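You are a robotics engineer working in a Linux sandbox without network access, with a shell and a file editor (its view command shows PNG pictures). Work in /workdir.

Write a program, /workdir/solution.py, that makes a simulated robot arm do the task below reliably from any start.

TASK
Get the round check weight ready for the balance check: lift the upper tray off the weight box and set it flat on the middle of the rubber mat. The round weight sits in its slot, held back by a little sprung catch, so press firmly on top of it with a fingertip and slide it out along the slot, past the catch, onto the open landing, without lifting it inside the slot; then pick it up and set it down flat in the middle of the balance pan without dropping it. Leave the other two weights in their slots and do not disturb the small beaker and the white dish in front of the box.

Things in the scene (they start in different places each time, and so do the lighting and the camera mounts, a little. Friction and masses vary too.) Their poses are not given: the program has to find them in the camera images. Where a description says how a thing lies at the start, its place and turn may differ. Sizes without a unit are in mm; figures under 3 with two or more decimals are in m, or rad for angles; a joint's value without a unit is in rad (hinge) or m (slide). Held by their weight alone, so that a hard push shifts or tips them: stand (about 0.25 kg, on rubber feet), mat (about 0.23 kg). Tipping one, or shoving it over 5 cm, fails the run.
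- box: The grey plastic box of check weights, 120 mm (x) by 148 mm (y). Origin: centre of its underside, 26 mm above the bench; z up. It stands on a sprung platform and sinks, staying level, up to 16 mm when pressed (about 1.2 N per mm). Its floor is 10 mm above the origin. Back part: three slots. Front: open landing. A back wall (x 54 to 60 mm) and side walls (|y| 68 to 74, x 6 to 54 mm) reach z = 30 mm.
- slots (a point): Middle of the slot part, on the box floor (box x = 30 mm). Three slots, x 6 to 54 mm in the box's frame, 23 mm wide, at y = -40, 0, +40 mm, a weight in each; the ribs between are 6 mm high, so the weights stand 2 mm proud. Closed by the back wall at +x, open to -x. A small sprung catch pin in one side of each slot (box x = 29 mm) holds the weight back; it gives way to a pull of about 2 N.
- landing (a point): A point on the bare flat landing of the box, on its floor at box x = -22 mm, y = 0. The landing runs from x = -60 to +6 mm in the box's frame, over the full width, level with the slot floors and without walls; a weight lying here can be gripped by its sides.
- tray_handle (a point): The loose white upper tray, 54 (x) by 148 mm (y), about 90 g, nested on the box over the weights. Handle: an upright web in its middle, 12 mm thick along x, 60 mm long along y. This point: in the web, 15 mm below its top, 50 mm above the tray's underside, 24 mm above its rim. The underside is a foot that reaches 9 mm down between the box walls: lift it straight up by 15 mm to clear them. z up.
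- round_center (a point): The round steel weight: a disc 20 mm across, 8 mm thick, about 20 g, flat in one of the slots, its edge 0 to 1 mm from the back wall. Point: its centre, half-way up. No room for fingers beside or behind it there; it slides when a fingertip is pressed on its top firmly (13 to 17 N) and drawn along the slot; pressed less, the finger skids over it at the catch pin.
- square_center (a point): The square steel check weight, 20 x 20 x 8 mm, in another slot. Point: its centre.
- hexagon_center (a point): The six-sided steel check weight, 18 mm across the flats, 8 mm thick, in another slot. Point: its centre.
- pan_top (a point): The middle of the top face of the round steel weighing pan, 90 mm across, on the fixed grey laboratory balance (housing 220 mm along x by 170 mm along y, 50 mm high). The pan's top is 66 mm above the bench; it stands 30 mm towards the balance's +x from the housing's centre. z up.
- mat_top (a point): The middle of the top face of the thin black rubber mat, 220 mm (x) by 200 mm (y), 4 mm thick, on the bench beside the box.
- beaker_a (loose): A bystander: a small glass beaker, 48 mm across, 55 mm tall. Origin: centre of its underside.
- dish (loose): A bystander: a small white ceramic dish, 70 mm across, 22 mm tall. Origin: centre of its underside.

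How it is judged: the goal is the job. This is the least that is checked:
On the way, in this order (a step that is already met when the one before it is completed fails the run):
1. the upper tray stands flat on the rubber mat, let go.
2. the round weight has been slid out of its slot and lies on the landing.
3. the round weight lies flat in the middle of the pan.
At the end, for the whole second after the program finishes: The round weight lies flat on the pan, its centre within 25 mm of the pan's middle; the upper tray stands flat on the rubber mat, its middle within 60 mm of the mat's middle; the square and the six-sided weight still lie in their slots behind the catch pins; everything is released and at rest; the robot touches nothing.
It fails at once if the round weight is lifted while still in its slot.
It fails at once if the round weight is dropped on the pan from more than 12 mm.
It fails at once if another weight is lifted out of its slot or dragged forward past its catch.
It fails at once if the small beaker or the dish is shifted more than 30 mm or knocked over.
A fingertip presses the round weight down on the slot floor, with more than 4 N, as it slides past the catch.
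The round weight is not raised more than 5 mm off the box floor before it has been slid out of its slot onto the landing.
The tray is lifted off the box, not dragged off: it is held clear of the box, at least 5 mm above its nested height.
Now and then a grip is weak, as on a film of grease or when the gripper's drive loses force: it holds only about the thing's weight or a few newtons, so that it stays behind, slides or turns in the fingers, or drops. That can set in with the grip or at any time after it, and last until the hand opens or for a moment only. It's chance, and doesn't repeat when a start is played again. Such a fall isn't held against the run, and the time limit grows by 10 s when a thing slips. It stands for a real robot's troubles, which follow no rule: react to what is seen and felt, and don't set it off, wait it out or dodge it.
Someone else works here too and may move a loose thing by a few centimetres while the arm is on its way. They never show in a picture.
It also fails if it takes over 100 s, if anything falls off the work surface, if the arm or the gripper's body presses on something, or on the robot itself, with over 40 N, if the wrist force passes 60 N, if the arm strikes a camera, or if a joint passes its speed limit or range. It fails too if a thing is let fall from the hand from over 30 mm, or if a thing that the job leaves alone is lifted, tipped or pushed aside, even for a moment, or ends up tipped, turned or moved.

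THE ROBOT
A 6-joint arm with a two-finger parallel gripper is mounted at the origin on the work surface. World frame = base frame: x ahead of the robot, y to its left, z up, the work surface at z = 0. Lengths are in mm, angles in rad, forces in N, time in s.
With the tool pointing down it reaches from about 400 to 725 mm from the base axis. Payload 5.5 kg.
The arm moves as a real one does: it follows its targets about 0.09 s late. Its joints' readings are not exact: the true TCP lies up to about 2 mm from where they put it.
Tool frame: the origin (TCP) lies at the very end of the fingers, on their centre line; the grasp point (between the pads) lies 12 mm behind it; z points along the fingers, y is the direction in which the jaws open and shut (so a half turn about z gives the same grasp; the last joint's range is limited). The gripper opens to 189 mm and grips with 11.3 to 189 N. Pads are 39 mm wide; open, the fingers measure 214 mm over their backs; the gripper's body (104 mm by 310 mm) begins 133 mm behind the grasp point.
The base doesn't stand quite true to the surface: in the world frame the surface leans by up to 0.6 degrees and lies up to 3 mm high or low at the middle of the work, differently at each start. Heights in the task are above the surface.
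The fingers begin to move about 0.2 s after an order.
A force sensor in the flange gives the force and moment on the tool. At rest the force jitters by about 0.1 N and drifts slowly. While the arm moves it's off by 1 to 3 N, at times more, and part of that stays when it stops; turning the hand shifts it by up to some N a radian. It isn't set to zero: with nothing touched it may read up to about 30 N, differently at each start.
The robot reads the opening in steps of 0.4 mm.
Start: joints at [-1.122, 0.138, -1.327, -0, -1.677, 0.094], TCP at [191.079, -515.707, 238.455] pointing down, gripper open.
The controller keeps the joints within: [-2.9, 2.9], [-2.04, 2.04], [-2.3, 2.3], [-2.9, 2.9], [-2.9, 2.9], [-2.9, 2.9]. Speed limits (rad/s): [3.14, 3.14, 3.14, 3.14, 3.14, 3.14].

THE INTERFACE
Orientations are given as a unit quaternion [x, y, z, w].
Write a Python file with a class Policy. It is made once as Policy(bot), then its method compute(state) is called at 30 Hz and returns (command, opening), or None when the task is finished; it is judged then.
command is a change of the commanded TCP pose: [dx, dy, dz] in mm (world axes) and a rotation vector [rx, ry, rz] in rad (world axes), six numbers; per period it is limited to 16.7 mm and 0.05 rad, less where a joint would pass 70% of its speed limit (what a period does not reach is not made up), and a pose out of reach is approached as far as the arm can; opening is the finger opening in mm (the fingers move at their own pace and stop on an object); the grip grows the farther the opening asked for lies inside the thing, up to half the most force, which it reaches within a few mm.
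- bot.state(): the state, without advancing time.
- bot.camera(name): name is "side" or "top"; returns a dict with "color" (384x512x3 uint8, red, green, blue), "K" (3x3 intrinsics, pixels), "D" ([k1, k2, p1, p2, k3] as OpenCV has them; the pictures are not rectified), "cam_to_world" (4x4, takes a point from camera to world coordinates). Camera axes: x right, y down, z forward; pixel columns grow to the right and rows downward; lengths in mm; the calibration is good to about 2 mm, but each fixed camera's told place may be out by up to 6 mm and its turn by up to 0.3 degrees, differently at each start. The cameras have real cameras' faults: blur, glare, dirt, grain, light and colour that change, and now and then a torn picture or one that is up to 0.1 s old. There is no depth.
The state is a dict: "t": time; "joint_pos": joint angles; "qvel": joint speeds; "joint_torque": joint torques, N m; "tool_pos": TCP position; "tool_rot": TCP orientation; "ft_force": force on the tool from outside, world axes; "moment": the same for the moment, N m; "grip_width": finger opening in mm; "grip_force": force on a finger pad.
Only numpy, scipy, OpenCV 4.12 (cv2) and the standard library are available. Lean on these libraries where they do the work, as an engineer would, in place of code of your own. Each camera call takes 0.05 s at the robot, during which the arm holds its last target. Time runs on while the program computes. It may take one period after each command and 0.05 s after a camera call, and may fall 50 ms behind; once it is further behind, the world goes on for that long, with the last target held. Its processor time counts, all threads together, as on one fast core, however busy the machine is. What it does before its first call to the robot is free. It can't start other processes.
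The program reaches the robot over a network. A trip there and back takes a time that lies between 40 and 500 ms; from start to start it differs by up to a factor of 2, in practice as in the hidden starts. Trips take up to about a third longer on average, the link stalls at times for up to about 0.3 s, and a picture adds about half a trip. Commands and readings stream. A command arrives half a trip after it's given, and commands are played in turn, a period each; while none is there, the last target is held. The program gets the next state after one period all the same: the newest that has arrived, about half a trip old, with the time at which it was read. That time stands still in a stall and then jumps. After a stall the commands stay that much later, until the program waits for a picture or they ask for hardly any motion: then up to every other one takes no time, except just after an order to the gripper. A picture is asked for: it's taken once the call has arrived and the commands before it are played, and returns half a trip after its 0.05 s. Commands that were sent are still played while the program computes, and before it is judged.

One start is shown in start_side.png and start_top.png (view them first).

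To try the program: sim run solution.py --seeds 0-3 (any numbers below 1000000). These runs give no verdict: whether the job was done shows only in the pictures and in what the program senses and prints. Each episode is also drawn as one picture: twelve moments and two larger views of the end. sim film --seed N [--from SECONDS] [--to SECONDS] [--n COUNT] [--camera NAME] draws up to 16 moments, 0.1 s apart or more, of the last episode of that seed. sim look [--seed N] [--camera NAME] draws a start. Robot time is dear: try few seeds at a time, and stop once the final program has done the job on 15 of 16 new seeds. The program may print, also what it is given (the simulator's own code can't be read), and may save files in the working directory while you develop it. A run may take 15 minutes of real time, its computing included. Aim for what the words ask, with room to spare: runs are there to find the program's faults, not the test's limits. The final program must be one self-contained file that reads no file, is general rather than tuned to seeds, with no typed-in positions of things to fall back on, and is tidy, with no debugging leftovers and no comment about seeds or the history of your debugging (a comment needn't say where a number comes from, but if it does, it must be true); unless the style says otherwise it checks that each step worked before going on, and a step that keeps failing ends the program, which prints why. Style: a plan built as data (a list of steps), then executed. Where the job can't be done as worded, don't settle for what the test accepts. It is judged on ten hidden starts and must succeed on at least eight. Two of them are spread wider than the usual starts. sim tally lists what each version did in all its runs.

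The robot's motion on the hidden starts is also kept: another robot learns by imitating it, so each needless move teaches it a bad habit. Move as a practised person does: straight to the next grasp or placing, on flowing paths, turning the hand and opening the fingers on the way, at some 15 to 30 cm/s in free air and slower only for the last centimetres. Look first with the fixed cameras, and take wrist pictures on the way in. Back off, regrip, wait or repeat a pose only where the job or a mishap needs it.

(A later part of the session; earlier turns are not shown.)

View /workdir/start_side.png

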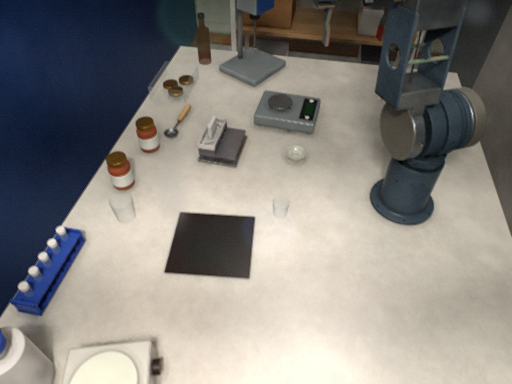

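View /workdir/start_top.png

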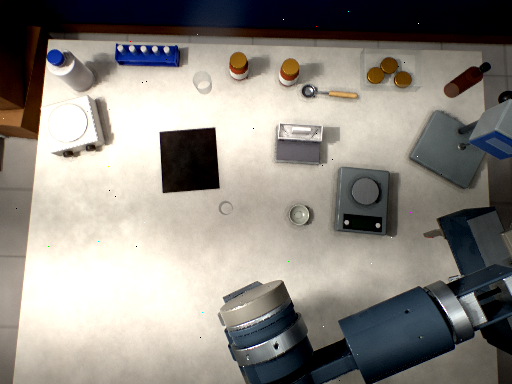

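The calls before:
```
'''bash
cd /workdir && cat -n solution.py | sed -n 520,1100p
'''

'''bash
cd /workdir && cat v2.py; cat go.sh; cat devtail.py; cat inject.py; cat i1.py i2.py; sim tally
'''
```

```text
   520	
   521	
   522	def trajectory(poses, speed, radius=40.0):
   523	    """One pose a period, from rest to rest, within the speed and the acceleration allowed."""
   524	    points, step, scale = rounded_path(poses, radius)
   525	    bend = uniform_filter1d(np.linalg.norm(np.diff(points, 2, axis=0), axis=1), 5) / step ** 2
   526	    limit = np.r_[0, np.minimum(speed ** 2, 1.5 * ACCELERATION / (bend + 1e-9)), 0]
   527	    gain = 2 * ACCELERATION * step * np.arange(len(limit))
   528	    limit = np.minimum.accumulate(limit - gain) + gain
   529	    speeds = np.sqrt(np.maximum(np.minimum.accumulate((limit + gain)[::-1])[::-1] - gain, 0))
   530	    times = np.r_[0, np.cumsum(2 * step / (speeds[:-1] + speeds[1:]))]
   531	    ticks = np.arange(-1, times[-1] / PERIOD + 3) * PERIOD
   532	    samples = np.column_stack([np.interp(ticks, times, column) for column in points.T])
   533	    return uniform_filter1d(samples, 5, axis=0, mode="nearest") / scale
   534	
   535	
   536	class Arm:
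   537	    """The arm's moves, as generators that yield one command a period."""
   538	
   539	    def __init__(self, state):
   540	        self.upward = deque(maxlen=15)
   541	        self.squeezes = deque(maxlen=2)
   542	        self.sense(state)
   543	        self.target = self.pose.copy()
   544	        self.step = np.zeros(4)
   545	        self.opening = state["grip_width"]
   546	
   547	    def sense(self, state):
   548	        jaws = Rotation.from_quat(state["tool_rot"]).apply([0, 1, 0])
   549	        self.pose = np.r_[state["tool_pos"], (np.arctan2(jaws[1], jaws[0]) + np.pi / 2) % np.pi - np.pi / 2]
   550	        self.width, self.squeeze = state["grip_width"], state["grip_force"]
   551	        self.squeezes.append(self.squeeze)
   552	        self.upward.append(state["ft_force"][2])
   553	        self.moment = np.asarray(state["moment"])
   554	
   555	    @property
   556	    def pressure(self):
   557	        """The force on the empty fingertips; the reading is the mean of the two pads."""
   558	        return 2 * self.squeeze
   559	
   560	    def aim(self, pose):
   561	        self.step, self.target = pose - self.target, np.array(pose)
   562	        return np.r_[self.step[:3], 0, 0, self.step[3]], self.opening
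   563	
   564	    def wait(self, seconds, until=lambda: False):
   565	        for _ in range(round(seconds / PERIOD)):
   566	            if until():
   567	                return
   568	            yield self.aim(self.target)
   569	
   570	    def move(self, *poses, speed=FAST, radius=28.0, watch=lambda: None):
   571	        """Move through the poses; `watch` is called each period and may end the move by raising a Mishap."""
   572	        for pose in trajectory([self.target, *poses], speed, radius):
   573	            watch()
   574	            yield self.aim(pose)
   575	
   576	    def brake(self):
   577	        """Come to rest after a broken-off move, without going any lower."""
   578	        step = np.r_[self.step[:2], max(self.step[2], 0), self.step[3]]
   579	        if step.any():
   580	            for share in np.linspace(1, 0, 8)[1:-1]:
   581	                yield self.aim(self.target + share * step)
   582	
   583	    def expect_untouched(self):
   584	        if self.pressure > 2.5:
   585	            raise Mishap("the fingers came down on something")
   586	
   587	    def expect_holding(self):
   588	        if max(self.squeezes) < 0.05:
   589	            raise Mishap("it slipped from the fingers")
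   590	
   591	    def open(self, opening):
   592	        self.opening = opening
   593	        yield from self.wait(2.0, lambda: self.width > opening - 10)
   594	        if self.width <= opening - 10:
   595	            raise Mishap("the fingers do not open")
   596	
   597	    def grip(self, grip):
   598	        """Shut the fingers gently on a thing; a grip that feels weak is taken again."""
   599	        for _ in range(3):
   600	            while self.opening > grip.firm:
   601	                self.opening = max(self.opening - 70 * PERIOD, grip.firm)
   602	                yield self.aim(self.target)
   603	            yield from self.wait(1.2, lambda: self.squeeze > 40 or self.width < grip.firm + 0.4)
   604	            yield from self.wait(2 * PERIOD)
   605	            unloaded = self.width + self.squeeze * grip.give
   606	            if not -1.1 < unloaded - grip.width < 1.6:
   607	                raise Mishap(f"the fingers met {unloaded:.1f} mm where {grip.width:.0f} mm were expected")
   608	            if self.squeeze > 20:
   609	                return
   610	            yield from self.open(grip.width + 16)
   611	        raise Mishap("the grip stays weak")
   612	
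   613	    def sink(self, lowest, watch=lambda: None):
   614	        """Creep down, the target never far ahead of the hand; returns whether something was felt on the way."""
   615	        for _ in range(round(10 / PERIOD)):
   616	            if min(self.upward[-1], self.upward[-2]) - np.median(self.upward) > 3.0:
   617	                yield self.aim(raised(self.target, np.clip(self.pose[2] - self.target[2] - 0.5, 0, 4)))
   618	                return True
   619	            watch()
   620	            if self.target[2] < lowest:
   621	                break
   622	            yield self.aim(raised(self.target, -np.clip(self.target[2] - self.pose[2] + 2.2, 0, 7 * PERIOD)))
   623	        return False
   624	
   625	    def touch_down(self, lowest, watch=lambda: None):
   626	        if not (yield from self.sink(lowest, watch)):
   627	            raise Mishap("no ground was felt")
   628	
   629	
   630	# ---------------------------------------------------------------- the job
   631	
   632	
   633	class Job:
   634	    """The steps of the plan and their recoveries, and what has been learnt about the scene."""
   635	
   636	    def __init__(self, bot, arm):
   637	        self.bot, self.arm = bot, arm
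   638	        self.mat = self.balance = self.box = None
   639	        self.tray = None                    # its pose, once it no longer lies nested on the box
   640	        self.grasp = None                   # the hand's pose at the last grip
   641	        self.side_shifts = []               # corrections to the side camera, in pixels
   642	        self.top_offset = np.zeros(4)       # correction to poses from the top camera
   643	        self.bench_z = 0.0                  # the bench's height, as felt at the box
   644	        self.start_view = None              # the top view before anything was touched
   645	        self.open_view = None               # the top view with all weights in their slots
   646	        self.box_from_top = None            # the box's pose in that view
   647	        self.slot = self.other_slot = None  # the y of the round and of the six-sided weight's slot
   648	        self.odds = 0.0                     # the log odds that these two are the right way round
   649	        self.probed = set()                 # slots whose weight has been felt at the catch
   650	        self.along = dict.fromkeys(SLOTS_Y, WEIGHT_X)   # each weight's x in the box's frame
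   651	        self.wall_margin = 0.0              # extra room from the walls, after touching one
   652	        self.beside_finger = None           # from the pressing fingertip to the weight's centre
   653	        self.weight = None                  # the pose of the round weight's underside, once out of its slot
   654	        self.weight_on_box = True
   655	        self.weight_was_held = False
   656	
   657	    def note(self, *words):
   658	        print(*words)
   659	
   660	    # Looking
   661	
   662	    def shot(self, camera):
   663	        shot = self.bot.camera(camera)
   664	        self.arm.sense(self.bot.state())
   665	        return shot
   666	
   667	    def top_view(self, count):
   668	        shots = [self.shot("top") for _ in range(count)]
   669	        return View(dict(shots[0], color=np.mean([shot["color"] for shot in shots], axis=0)))
   670	
   671	    def side_view(self, calibrate):
   672	        """A side view without the hand. An empty hand, once at rest, corrects the calibration by its pads."""
   673	        yield from self.arm.wait(0.27 if calibrate else 0.1)
   674	        shot = self.shot("side")
   675	        shift = pad_shift(View(shot), self.arm.pose, self.arm.width) if calibrate else None
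   676	        if shift is not None:
   677	            self.side_shifts.append(shift)
   678	        if not self.side_shifts:
   679	            raise Mishap("the finger pads are not to be seen")
   680	        view = View(shot, np.mean(self.side_shifts[-2:], axis=0))
   681	        view.ignore_hand(self.arm.pose, self.arm.width)
   682	        return view
   683	
   684	    def pan(self):
   685	        return pose_at(self.balance + self.top_offset, PAN_X, 0, PAN_Z + self.bench_z)
   686	
   687	    def is_at_pan(self, pose):
   688	        return apart(pose, self.pan()) < 12
   689	
   690	    # Steps
   691	
   692	    def find_things(self):
   693	        self.start_view = self.top_view(1)
   694	        self.mat, self.balance, self.box = survey(self.start_view)
   695	        yield from ()
   696	
   697	    def grip_tray(self):
   698	        arm, nested = self.arm, self.tray is None
   699	        tray = pose_at(self.box, TRAY_X, 0, TRAY_Z) if nested else self.tray
   700	        above = raised(tray, HANDLE_TOP + 18)
   701	        arm.opening = 46 if nested else 56
   702	        if nested:
   703	            yield from arm.move(above)
   704	            view = yield from self.side_view(calibrate=True)
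   705	            self.box = locate(view, FULL_BOX, self.box, "box")
   706	            tray = pose_at(self.box, TRAY_X, 0, TRAY_Z)
   707	        else:
   708	            yield from arm.move(at_height(above, max(above[2], arm.target[2])), above)
   709	        self.grasp = raised(tray, TRAY_GRIP_Z)
   710	        if tray[2] > MAT_Z:
   711	            yield from arm.move(raised(self.grasp, 35), self.grasp, speed=120, watch=arm.expect_untouched)
   712	        else:                               # it has fallen, may lie tipped, and no spring is under it
   713	            yield from arm.move(raised(self.grasp, 35), raised(self.grasp, 24), speed=80)
   714	            yield from arm.sink(self.grasp[2] + 2, arm.expect_untouched)
   715	        yield from arm.grip(TRAY_GRIP)
   716	
   717	    def place_tray(self):
   718	        """The tray travels low and lengthwise, so that it is likely to stay upright should it slip."""
   719	        arm, rest = self.arm, MAT_Z + TRAY_GRIP_Z
   720	        way, length = self.mat - arm.target, apart(self.mat, arm.target)
   721	        yaw = np.clip(np.arctan(-way[0] / way[1]), -0.5, 0.5) if length > 200 else arm.target[3]
   722	        yaw = max(yaw, least_yaw(self.mat))
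   723	        clear = max(arm.target[2] + 42, CARRY_Z)
   724	
   725	        def over(pose, z):
   726	            return np.r_[pose[:2], z, yaw]
   727	
   728	        turned = over(arm.target + way * min(130 / length, 0.5), clear - 6)
   729	        yield from arm.move(at_height(arm.target, clear), turned, over(self.mat, CARRY_Z), over(self.mat, rest + 32),
   730	                            speed=230, radius=18, watch=arm.expect_holding)
   731	        arm.opening = TRAY_GRIP.light
   732	        view = yield from self.side_view(calibrate=False)
   733	        view.ignore(place(raised(arm.pose, -TRAY_GRIP_Z), TRAY.points))
   734	        with suppress(Mishap):              # the hand may hide too much of the mat; then it stays as last seen
   735	            self.mat = locate(view, MAT, self.mat, "mat")
   736	        yield from arm.move(over(self.mat, rest + 18), over(self.mat, rest + 3.5), speed=80, watch=arm.expect_holding)
   737	        yield from arm.touch_down(rest - 22, arm.expect_holding)
   738	        self.note("tray down", arm.pose[2] - rest, arm.squeeze)
   739	        arm.opening = 40
   740	        yield from arm.wait(PERIOD)
   741	
   742	    def find_round_weight(self):
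   743	        self.open_view = self.top_view(3)
   744	        self.box_from_top = locate_slots(self.open_view, self.box)
   745	        self.slot, self.other_slot, self.odds = tell_weights(self.open_view, self.box_from_top)
   746	        self.note("slot", self.slot, self.other_slot, round(self.odds, 1), self.box - self.box_from_top)
   747	        yield from self.arm.open(40)
   748	
   749	    def reach_weight(self):
   750	        arm, clear_of_handle = self.arm, MAT_Z + HANDLE_TOP + 13
   751	        above = self.over_weight(WALL_Z + 16)
   752	        # Coming in from this side takes up the base joint's friction in the direction that the slide needs.
   753	        sideways = np.array([-above[1], above[0]]) / np.hypot(*above[:2])
   754	        above[:2] += 8 * sideways * np.sign(sideways @ [np.cos(above[3]), np.sin(above[3])])
   755	
   756	        def shut_when_clear():
   757	            if arm.target[2] > clear_of_handle:
   758	                arm.opening = 0
   759	
   760	        if apart(arm.target, above) > 110:
   761	            rise = at_height(arm.target, max(arm.target[2], clear_of_handle + 15))
   762	            yield from arm.move(rise, raised(above, 22), above, watch=shut_when_clear)
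   763	        else:
   764	            yield from arm.move(at_height(arm.target, above[2]), above, radius=8)
   765	        view = yield from self.side_view(calibrate=True)
   766	        box = locate(view, OPEN_BOX, self.box, "box")
   767	        self.note("box", self.box, box - self.box)
   768	        if apart(box, self.box) < 8 and apart(box, self.box_from_top) < 18:
   769	            # It has not been moved, so all views have a say; the side camera is least sure along its line of sight.
   770	            box = np.sum([[0.7, 0.45, 1, 0.3] * box, [0.3, 0.35, 0, 0.3] * self.box, [0, 0.2, 0, 0.4] * self.box_from_top], axis=0)
   771	            self.top_offset[:2] = (box - self.box_from_top)[:2]
   772	        self.box = box
   773	
   774	    def press_weight(self):
   775	        arm = self.arm
   776	        yield from arm.move(self.over_weight(WALL_Z + 8), self.over_weight(WEIGHT_TOP - 5), speed=50, watch=self.expect_off_walls)
   777	        for _ in range(round(4 / PERIOD)):
   778	            self.expect_off_walls()
   779	            top = arm.pose[2] + arm.pressure / BOX_SPRING
   780	            if arm.pressure > 13 and abs(arm.pose[2] - arm.target[2]) < 2:
   781	                break
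   782	            wanted = top - PRESS_FORCE / BOX_SPRING
   783	            yield arm.aim(raised(arm.target, np.clip(0.5 * (wanted - arm.target[2]), -30 * PERIOD, 30 * PERIOD)))
   784	        self.note("top", top - WEIGHT_TOP, arm.pressure)
   785	        self.bench_z = top - WEIGHT_TOP - 1
   786	        if not 13 < arm.pressure < 18 or abs(self.bench_z) > 8:
   787	            raise Mishap(f"the fingertip is not on the weight ({arm.pressure:.0f} N, met at a height of {top:.0f} mm)")
   788	        self.beside_finger = (pose_at(self.box, self.along[self.slot], self.slot, 0) - arm.pose)[:2]
   789	
   790	    def feel_weight(self):
   791	        """Where the pictures leave a doubt: on the catch pin a disc's drag falls off, while a flat side's stays."""
   792	        if self.odds > SURE or self.slot in self.probed:
   793	            return
   794	        self.probed.add(self.slot)
   795	        arm, start, felt = self.arm, local(self.box, self.arm.pose[:3])[0], []
   796	        across = [np.sin(self.box[3]), -np.cos(self.box[3]), 0]
   797	        for command in chain(self.draw_to(WEIGHT_X - PROBE_LENGTH, 14), arm.wait(0.8, lambda: felt[-1][0] > 11)):
   798	            felt.append((start - local(self.box, arm.pose[:3])[0], arm.moment @ across))
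   799	            yield command
   800	        setattr(self, 'felt%d' % len(self.probed), np.array(felt))
   801	        self.odds += odds_from_drag(*np.transpose(felt))
   802	        self.note("felt", odds_from_drag(*np.transpose(felt)))
   803	        if self.odds < 0:
   804	            raise Mishap("this one feels six-sided")
   805	
   806	    def slide_weight(self):
   807	        yield from self.draw_to(LANDING_X, 45)
   808	        self.weight = yield from self.lift_fingertip(opening=40)
   809	        self.weight_on_box = True
   810	
   811	    def grip_weight(self):
   812	        arm = self.arm
   813	        self.grasp = raised(self.weight, WEIGHT_GRIP_Z)
   814	        above = raised(self.grasp, 11)
   815	        arm.opening = 40
   816	        if apart(arm.target, above) > 100:
   817	            yield from arm.move(at_height(above, arm.target[2]), above)
   818	        else:
   819	            yield from arm.move(at_height(above, max(above[2], arm.target[2] - 10)), above, speed=120)
   820	        yield from arm.open(40)
   821	        if self.weight_on_box:
   822	            yield from arm.move(self.grasp, speed=40)
   823	        else:
   824	            yield from arm.touch_down(self.grasp[2] - 12)
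   825	            if arm.pose[2] > self.grasp[2] + 3.5:
   826	                raise Mishap("the fingers came down on something")
   827	            self.grasp = raised(arm.target, WEIGHT_GRIP_Z)
   828	            yield from arm.move(self.grasp)
   829	        yield from arm.grip(WEIGHT_GRIP)
   830	        self.weight_was_held = True
   831	        self.note("width", arm.width + arm.squeeze * WEIGHT_GRIP.give)
   832	
   833	    def place_weight(self):
   834	        arm = self.arm
   835	        rest = raised(self.pan(), WEIGHT_GRIP_Z)
   836	        rest[3] = max(arm.target[3], least_yaw(rest))
   837	
   838	        def ease_when_near():
   839	            arm.expect_holding()
   840	            if np.linalg.norm((arm.target - rest)[:3]) < 20:
   841	                arm.opening = WEIGHT_GRIP.light
   842	
   843	        if not self.is_at_pan(self.grasp):
   844	            yield from arm.move(at_height(arm.target, rest[2] + 22), raised(rest, 22), raised(rest, 4), watch=ease_when_near)
   845	            yield from arm.touch_down(rest[2] - 12, arm.expect_holding)
   846	            self.note("weight down", arm.pose[2] - rest[2], arm.squeeze)
   847	        yield from arm.open(36)
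   848	
   849	    def withdraw(self):
   850	        yield from self.arm.move(raised(self.arm.target, 70))
   851	        yield from self.arm.wait(0.2)
   852	
   853	    # Working the weight with the fingertip
   854	
   855	    def over_weight(self, z):
   856	        x, y = min(self.along[self.slot] - 2, PRESS_X), self.slot
   857	        return pose_at(self.box, x - self.wall_margin, y - np.sign(y) * self.wall_margin, z)
   858	
   859	    def expect_off_walls(self):
   860	        if self.arm.pressure > 1 and self.arm.pose[2] > WALL_Z - 4.5:
   861	            self.wall_margin = min(self.wall_margin + 2.5, 5)
   862	            raise Mishap("the fingertip came down on the box's wall")
   863	
   864	    def draw_to(self, x, speed):
   865	        """Slide the pressed weight along its slot's line, keeping up the force."""
   866	        arm, trim = self.arm, 0.0
   867	        ahead = x - local(self.box, np.r_[arm.target[:2] + self.beside_finger, 0])[0]
   868	        for pose in trajectory([arm.target, pose_at(arm.target, ahead, 0, 0)], speed):
   869	            if not 9 < arm.pressure < 22:
   870	                raise Mishap(f"the press changed to {arm.pressure:.0f} N")
   871	            trim += 0.03 * (arm.pressure - PRESS_FORCE) / BOX_SPRING
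   872	            yield arm.aim(raised(pose, trim))
   873	
   874	    def lift_fingertip(self, opening):
   875	        """Let the box rise and leave the weight; returns the weight's pose."""
   876	        arm = self.arm
   877	        yield from arm.move(at_height(arm.target, WEIGHT_TOP + self.bench_z + 6), speed=50)
   878	        arm.opening = opening
   879	        yield from arm.wait(1.5, lambda: arm.pressure < 0.3)
   880	        return np.r_[arm.pose[:2] + self.beside_finger, FLOOR_Z + self.bench_z, self.box[3]]
   881	
   882	    # Recoveries; each returns the step to go on with.
   883	
   884	    def back_off(self, height):
   885	        """Let go and rise to the given height."""
   886	        arm = self.arm
   887	        yield from arm.brake()
   888	        if arm.opening > 0:
   889	            yield from arm.open(max(arm.opening, 40))
   890	        yield from arm.move(at_height(arm.target, max(height, arm.target[2])))
   891	
   892	    def was_left_behind(self, height):
   893	        return apart(self.arm.pose, self.grasp) < 12 and self.arm.pose[2] - self.grasp[2] < height
   894	
   895	    def look_again(self):
   896	        yield from self.arm.wait(0.3)
   897	        return Job.find_things
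   898	
   899	    def retry_tray_grip(self):
   900	        yield from self.back_off(TRAY_Z + HANDLE_TOP + 18)
   901	        return Job.grip_tray
   902	
   903	    def recover_tray(self):
   904	        arm, lost_at = self.arm, self.arm.pose
   905	        if self.was_left_behind(50):
   906	            yield from arm.brake()
   907	            return Job.grip_tray
   908	        yield from self.back_off(SAFE_Z)
   909	        yield from arm.move(np.r_[self.balance[:2], SAFE_Z, max(arm.target[3], least_yaw(self.balance))])
   910	        yield from arm.wait(0.2)
   911	        view = self.top_view(2)
   912	        self.mat = locate(view, MAT, self.mat, "mat")
   913	        self.tray = find_tray(view, self.start_view, lost_at, self.box, self.mat)
   914	        self.note("tray", self.tray, self.mat)
   915	        if apart(self.tray, self.mat) > 15:
   916	            return Job.grip_tray
   917	        yield from arm.move(at_height(self.mat, SAFE_Z))
   918	        return Job.find_round_weight
   919	
   920	    def retry_look(self):
   921	        yield from self.back_off(SAFE_Z)
   922	        return Job.find_round_weight
   923	
   924	    def retry_press(self):
   925	        yield from self.back_off(WALL_Z + 16)
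   926	        return Job.reach_weight
   927	
   928	    def take_other_weight(self):
   929	        """Push this weight back towards its place and turn to the other one."""
   930	        if self.odds >= 0:
   931	            return (yield from self.recover_weight())
   932	        yield from self.draw_to(WEIGHT_X - 2, 25)
   933	        left_at = yield from self.lift_fingertip(opening=0)
   934	        self.along[self.slot] = local(self.box, left_at[:3])[0]
   935	        self.note("put back at", self.along[self.slot])
   936	        self.slot, self.other_slot, self.odds = self.other_slot, self.slot, -self.odds
   937	        return Job.reach_weight
   938	
   939	    def retry_lift(self):
   940	        lost_at = self.arm.pose
   941	        if self.is_at_pan(lost_at):
   942	            self.weight, self.weight_on_box = at_height(lost_at, self.pan()[2]), False
   943	        elif not self.was_left_behind(25):
   944	            return (yield from self.recover_weight())
   945	        yield from self.arm.brake()
   946	        return Job.grip_weight
   947	
   948	    def recover_weight(self):
   949	        """Clear the top camera's view and find out where the round weight is."""
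   950	        arm, lost_at = self.arm, self.arm.pose
   951	        yield from arm.brake()
   952	        if arm.opening > 0:
   953	            yield from arm.open(40)
   954	        yield from arm.move(at_height(arm.target, 105), at_height(self.mat, 105))
   955	        yield from arm.wait(0.2)
   956	        view = self.top_view(3)
   957	        box = locate_slots(view, self.box - self.top_offset)
   958	        self.box, self.box_from_top = box + self.top_offset, box
   959	        spot = find_loose_weight(view, self.open_view, box, self.balance, lost_at)
   960	        self.note("spot", spot, None if spot is None else local(box, spot))
   961	        if spot is None:
   962	            if self.weight_was_held:
   963	                raise Mishap("the round weight is nowhere to be seen")
   964	            self.along[self.slot] = weight_along_slot(view, box, self.slot)
   965	            return Job.reach_weight
   966	        x, y, _ = local(box, spot)
   967	        self.weight_on_box = spot[2] == FLOOR_Z
   968	        if self.weight_on_box and x > -12 and abs(y - self.slot) < 4:
   969	            self.along[self.slot] = x
   970	            return Job.reach_weight
   971	        self.weight = raised(np.r_[spot, jaw_direction(spot, box, self.balance)] + self.top_offset, self.bench_z)
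   972	        return Job.grip_weight
   973	
   974	
   975	Step = namedtuple("Step", "aim action recovery")
   976	PLAN = [
   977	    Step("find the mat, the balance and the box", Job.find_things, Job.look_again),
   978	    Step("grip the tray by its handle", Job.grip_tray, Job.retry_tray_grip),
   979	    Step("set the tray on the mat", Job.place_tray, Job.recover_tray),
   980	    Step("tell the round weight from the others", Job.find_round_weight, Job.retry_look),
   981	    Step("bring the fingertips over the round weight", Job.reach_weight, Job.retry_press),
   982	    Step("press on it", Job.press_weight, Job.retry_press),
   983	    Step("make sure that it is the round one", Job.feel_weight, Job.take_other_weight),
   984	    Step("slide it out onto the landing", Job.slide_weight, Job.recover_weight),
   985	    Step("grip the round weight", Job.grip_weight, Job.recover_weight),
   986	    Step("set it on the pan", Job.place_weight, Job.retry_lift),
   987	    Step("withdraw", Job.withdraw, None),
   988	]
   989	
   990	
   991	class Policy:
   992	    def __init__(self, bot):
   993	        self.bot = bot
   994	        self.arm = self.commands = None
   995	
   996	    def compute(self, state):
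   997	        if self.arm is None:
   998	            self.arm = Arm(state)
   999	            self.commands = self.execute(Job(self.bot, self.arm))
  1000	        self.arm.sense(state)
  1001	        return next(self.commands, None)
  1002	
  1003	    def execute(self, job):
  1004	        """Run the plan; after a mishap, the step's recovery says where to go on."""
  1005	        actions, failures, index = [step.action for step in PLAN], Counter(), 0
  1006	        while index < len(PLAN):
  1007	            step = PLAN[index]
  1008	            try:
  1009	                yield from step.action(job)
  1010	                index += 1
  1011	                continue
  1012	            except Mishap as mishap:
  1013	                failures[step] += 1
  1014	                print(f"Could not {step.aim}: {mishap}.")
  1015	            try:
  1016	                if failures[step] >= MAX_TRIES:
  1017	                    raise Mishap(f"this step failed {MAX_TRIES} times")
  1018	                action = yield from step.recovery(job)
  1019	            except Mishap as mishap:
  1020	                print(f"Giving up: {mishap}.")
  1021	                yield from job.arm.brake()
  1022	                return
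  1023	            index = actions.index(action)
  1024	        print("Done: the tray is on the mat and the round weight on the pan.")
```

```text
from ev import *
import time
def make(scale,plate,power,sig=.9):
  def refine(view, model, pose, rounds=6):
    corner, size = view.window(model, pose, 5)
    seen = band_pass((crop(view.grey, corner, size)/100)**power*100, 0.7).ravel()
    steps = np.array([[1.0, 0, 0, 0], [0, 1.0, 0, 0], [0, 0, 0, 0.015]])
    clear = cv2.erode(crop(view.clear, corner, size), np.ones((3, 3))).ravel() > 0.5
    weights = np.ones_like(seen)
    for _ in range(rounds):
        cov=view.coverage(model, pose, corner, size)
        faces = band_pass(cov, sig).reshape(len(seen), -1)
        tr=np.ones_like(seen)
        if model in (FULL_BOX,OPEN_BOX): tr=1-(1-plate)*np.clip(2*blur(cov[...,1:7].sum(2),1.),0,1).ravel()
        near = clear & (np.abs(faces).sum(axis=1) > 0.02)
        w=weights*tr
        shades = solve(faces[near], seen[near], w[near])
        change = np.dstack([view.draw(model, pose + step, corner, size, shades) - view.draw(model, pose - step, corner, size, shades) for step in steps]) / 2
        columns = np.c_[faces, band_pass(change, sig).reshape(len(seen), -1)]
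        fit = solve(columns[near], seen[near], w[near])
        misfit = seen - columns @ fit
        weights = 1 / (1 + (misfit / (scale * np.median(np.abs(misfit[near])) + 0.1)) ** 2)
        pose = pose + np.clip(1.3 * fit[-3:], -3, 3) @ steps
    w=weights*tr
    return pose, 1 - np.sum((w * misfit ** 2)[near]) / (np.sum((w * seen ** 2)[near]) + 1e-9)
  return refine
C=[];seen=set()
for c in cases():
    if 'press' in c and c['name'][:4] not in seen: seen.add(c['name'][:4]); C.append(c); c['t']=survey(View(c['top']))[2]; c['tp']=locate_slots(c['open'],c['t']); c['press'].K[:2,2]+=c['grip_sh']-c['press_sh']
for cfg in [(3,1,1),(6,1,1),(3,.2,1),(6,.2,1),(6,.05,1),(6,.2,1.5),(6,.2,.6),(12,.2,1)]:
    S.refine=make(*cfg); A=[]
    for c in C:
        g=locate(c['grip'],FULL_BOX,c['t'],''); p=locate(c['press'],OPEN_BOX,c['t'],''); A.append(np.r_[(p-g)[[0,1,3]],(g-c['tp'])[[0,1,3]],(p-c['tp'])[[0,1,3]]]*([1,1,100]*3))
    A=np.array(A); print(cfg,'mean',A.mean(0).round(1),'sd',A.std(0).round(1)); print('     gy',A[:,4].round(),'py',A[:,7].round())
#!/bin/bash
cd /workdir; cat solution.py ${2:-/dev/null} devtail.py > dev.py; sim run dev.py --seeds $1 > last.txt; cat last.txt >> all.txt
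python3 - <<'P'
import re,os
t=open('last.txt').read()
for s,f in re.findall(r'seed (\d+): (?:(?!\nseed ).)*?(/workdir/data/run_\d+.pkl)',t,re.S):
    n=0
    while os.path.exists('data/s%03d_%d.pkl'%(int(s),n)): n+=1
    if os.path.exists(f): os.rename(f,'data/s%03d_%d.pkl'%(int(s),n))
print(re.sub(r' */workdir/data/run_\d+.pkl\n|  printed:\n|\(forces smoothed[^)]*\)','',t))
P

import pickle as _pk, time as _tm, traceback as _tb
np.set_printoptions(precision=2, suppress=True, linewidth=160)
_P=Policy
class _Bot:
    def __init__(s,b): s.b=b; s.pics=[]; s.tag=''
    def state(s): return s.b.state()
    def camera(s,n):
        im=s.b.camera(n)
        names=[f.name for f in _tb.extract_stack()]
        tag=[x for x in names if x in Job.__dict__ and x not in('top_view','shot','side_view','side_view_of_hand')]
        s.pics.append((tag[-1] if tag else 'other',n,im,s.b.state())); return im
class Policy(_P):
    def __init__(s,bot):
        s._b=_Bot(bot); s._log=[]; super().__init__(s._b)
    def execute(s,job):
        s._job=job
        yield from super().execute(job)
    def compute(s,st):
        try: r=super().compute(st)
        except Exception: print(_tb.format_exc()); r=None
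        s._log.append((st,s.arm.target[:3].copy(),s.arm.opening))
        if not hasattr(s,'_f'):
            s._f='/workdir/data/run_%.0f.pkl'%(s._b.pics[0][2]['cam_to_world'][:3,3]@[1e7,1e5,1e2]); print(s._f)
        if r is None or len(s._log)%60==0:
            _pk.dump({'log':s._log,'pics':s._b.pics,'job':{k:v for k,v in vars(s._job).items() if isinstance(v,(np.ndarray,float,int))}},open(s._f,'wb'))
        return r

_aim=Arm.aim; _done={}
_rng=np.random.default_rng()
_frac={'place_tray':FT,'place_weight':FW}
def _wrap(name):
    f=getattr(Job,name)
    def g(job):
        arm=job.arm; start=arm.target.copy(); end=job.mat if name=='place_tray' else job.pan(); drop=False
        for c,o in f(job):
            if name not in _done and _frac[name] and apart(arm.target,start)>_frac[name]*apart(start,end): _done[name]=1; drop=True; print('INJECT',name,arm.target)
            yield c,(o+14 if drop else o)
    return g
for _i,_s in enumerate(PLAN):
    if _s.action.__name__ in _frac: PLAN[_i]=_s._replace(action=_wrap(_s.action.__name__))
FT,FW=0.3,0.35

_aim=Arm.aim; _done={}
_rng=np.random.default_rng()
_frac={'place_tray':FT,'place_weight':FW}
def _wrap(name):
    f=getattr(Job,name)
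    def g(job):
        arm=job.arm; start=arm.target.copy(); end=job.mat if name=='place_tray' else job.pan(); drop=False
        for c,o in f(job):
            if name not in _done and _frac[name] and apart(arm.target,start)>_frac[name]*apart(start,end): _done[name]=1; drop=True; print('INJECT',name,arm.target)
            yield c,(o+14 if drop else o)
    return g
for _i,_s in enumerate(PLAN):
    if _s.action.__name__ in _frac: PLAN[_i]=_s._replace(action=_wrap(_s.action.__name__))
FT,FW=0.65,0.6

_aim=Arm.aim; _done={}
_rng=np.random.default_rng()
_frac={'place_tray':FT,'place_weight':FW}
def _wrap(name):
    f=getattr(Job,name)
    def g(job):
        arm=job.arm; start=arm.target.copy(); end=job.mat if name=='place_tray' else job.pan(); drop=False
        for c,o in f(job):
            if name not in _done and _frac[name] and apart(arm.target,start)>_frac[name]*apart(start,end): _done[name]=1; drop=True; print('INJECT',name,arm.target)
            yield c,(o+14 if drop else o)
    return g
for _i,_s in enumerate(PLAN):
    if _s.action.__name__ in _frac: PLAN[_i]=_s._replace(action=_wrap(_s.action.__name__))
version 1, cap.py: 2 runs, on seeds 0-1; peak wrist force 0 N, highest fall 0 mm, largest shift of a thing to be left alone 0 mm
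version 2, ex.py: 3 runs, on seeds 0-2; peak wrist force 15 N, highest fall 0 mm, largest shift of a thing to be left alone 0 mm
version 3, dev.py: 3 runs, on seeds 0-2; peak wrist force 18 N, highest fall 0 mm, largest shift of a thing to be left alone 0 mm
version 4, dev.py: 6 runs, on seeds 0-5; peak wrist force 33 N, highest fall 0 mm, largest shift of a thing to be left alone 0 mm
version 5, dev.py: 8 runs, on seeds 5-12; peak wrist force 26 N, highest fall 10 mm, largest shift of a thing to be left alone 0 mm
version 6, dev.py: 4 runs, on seeds 6,9,12-13; peak wrist force 25 N, highest fall 4 mm, largest shift of a thing to be left alone 0 mm
version 7, dev.py: 2 runs, on seeds 8,12; peak wrist force 8 N, highest fall 69 mm, largest shift of a thing to be left alone 0 mm
version 8, dev.py: 2 runs, on seeds 14-15; peak wrist force 61 N, highest fall 68 mm, largest shift of a thing to be left alone 0 mm
The program as it stands hasn't run.
```

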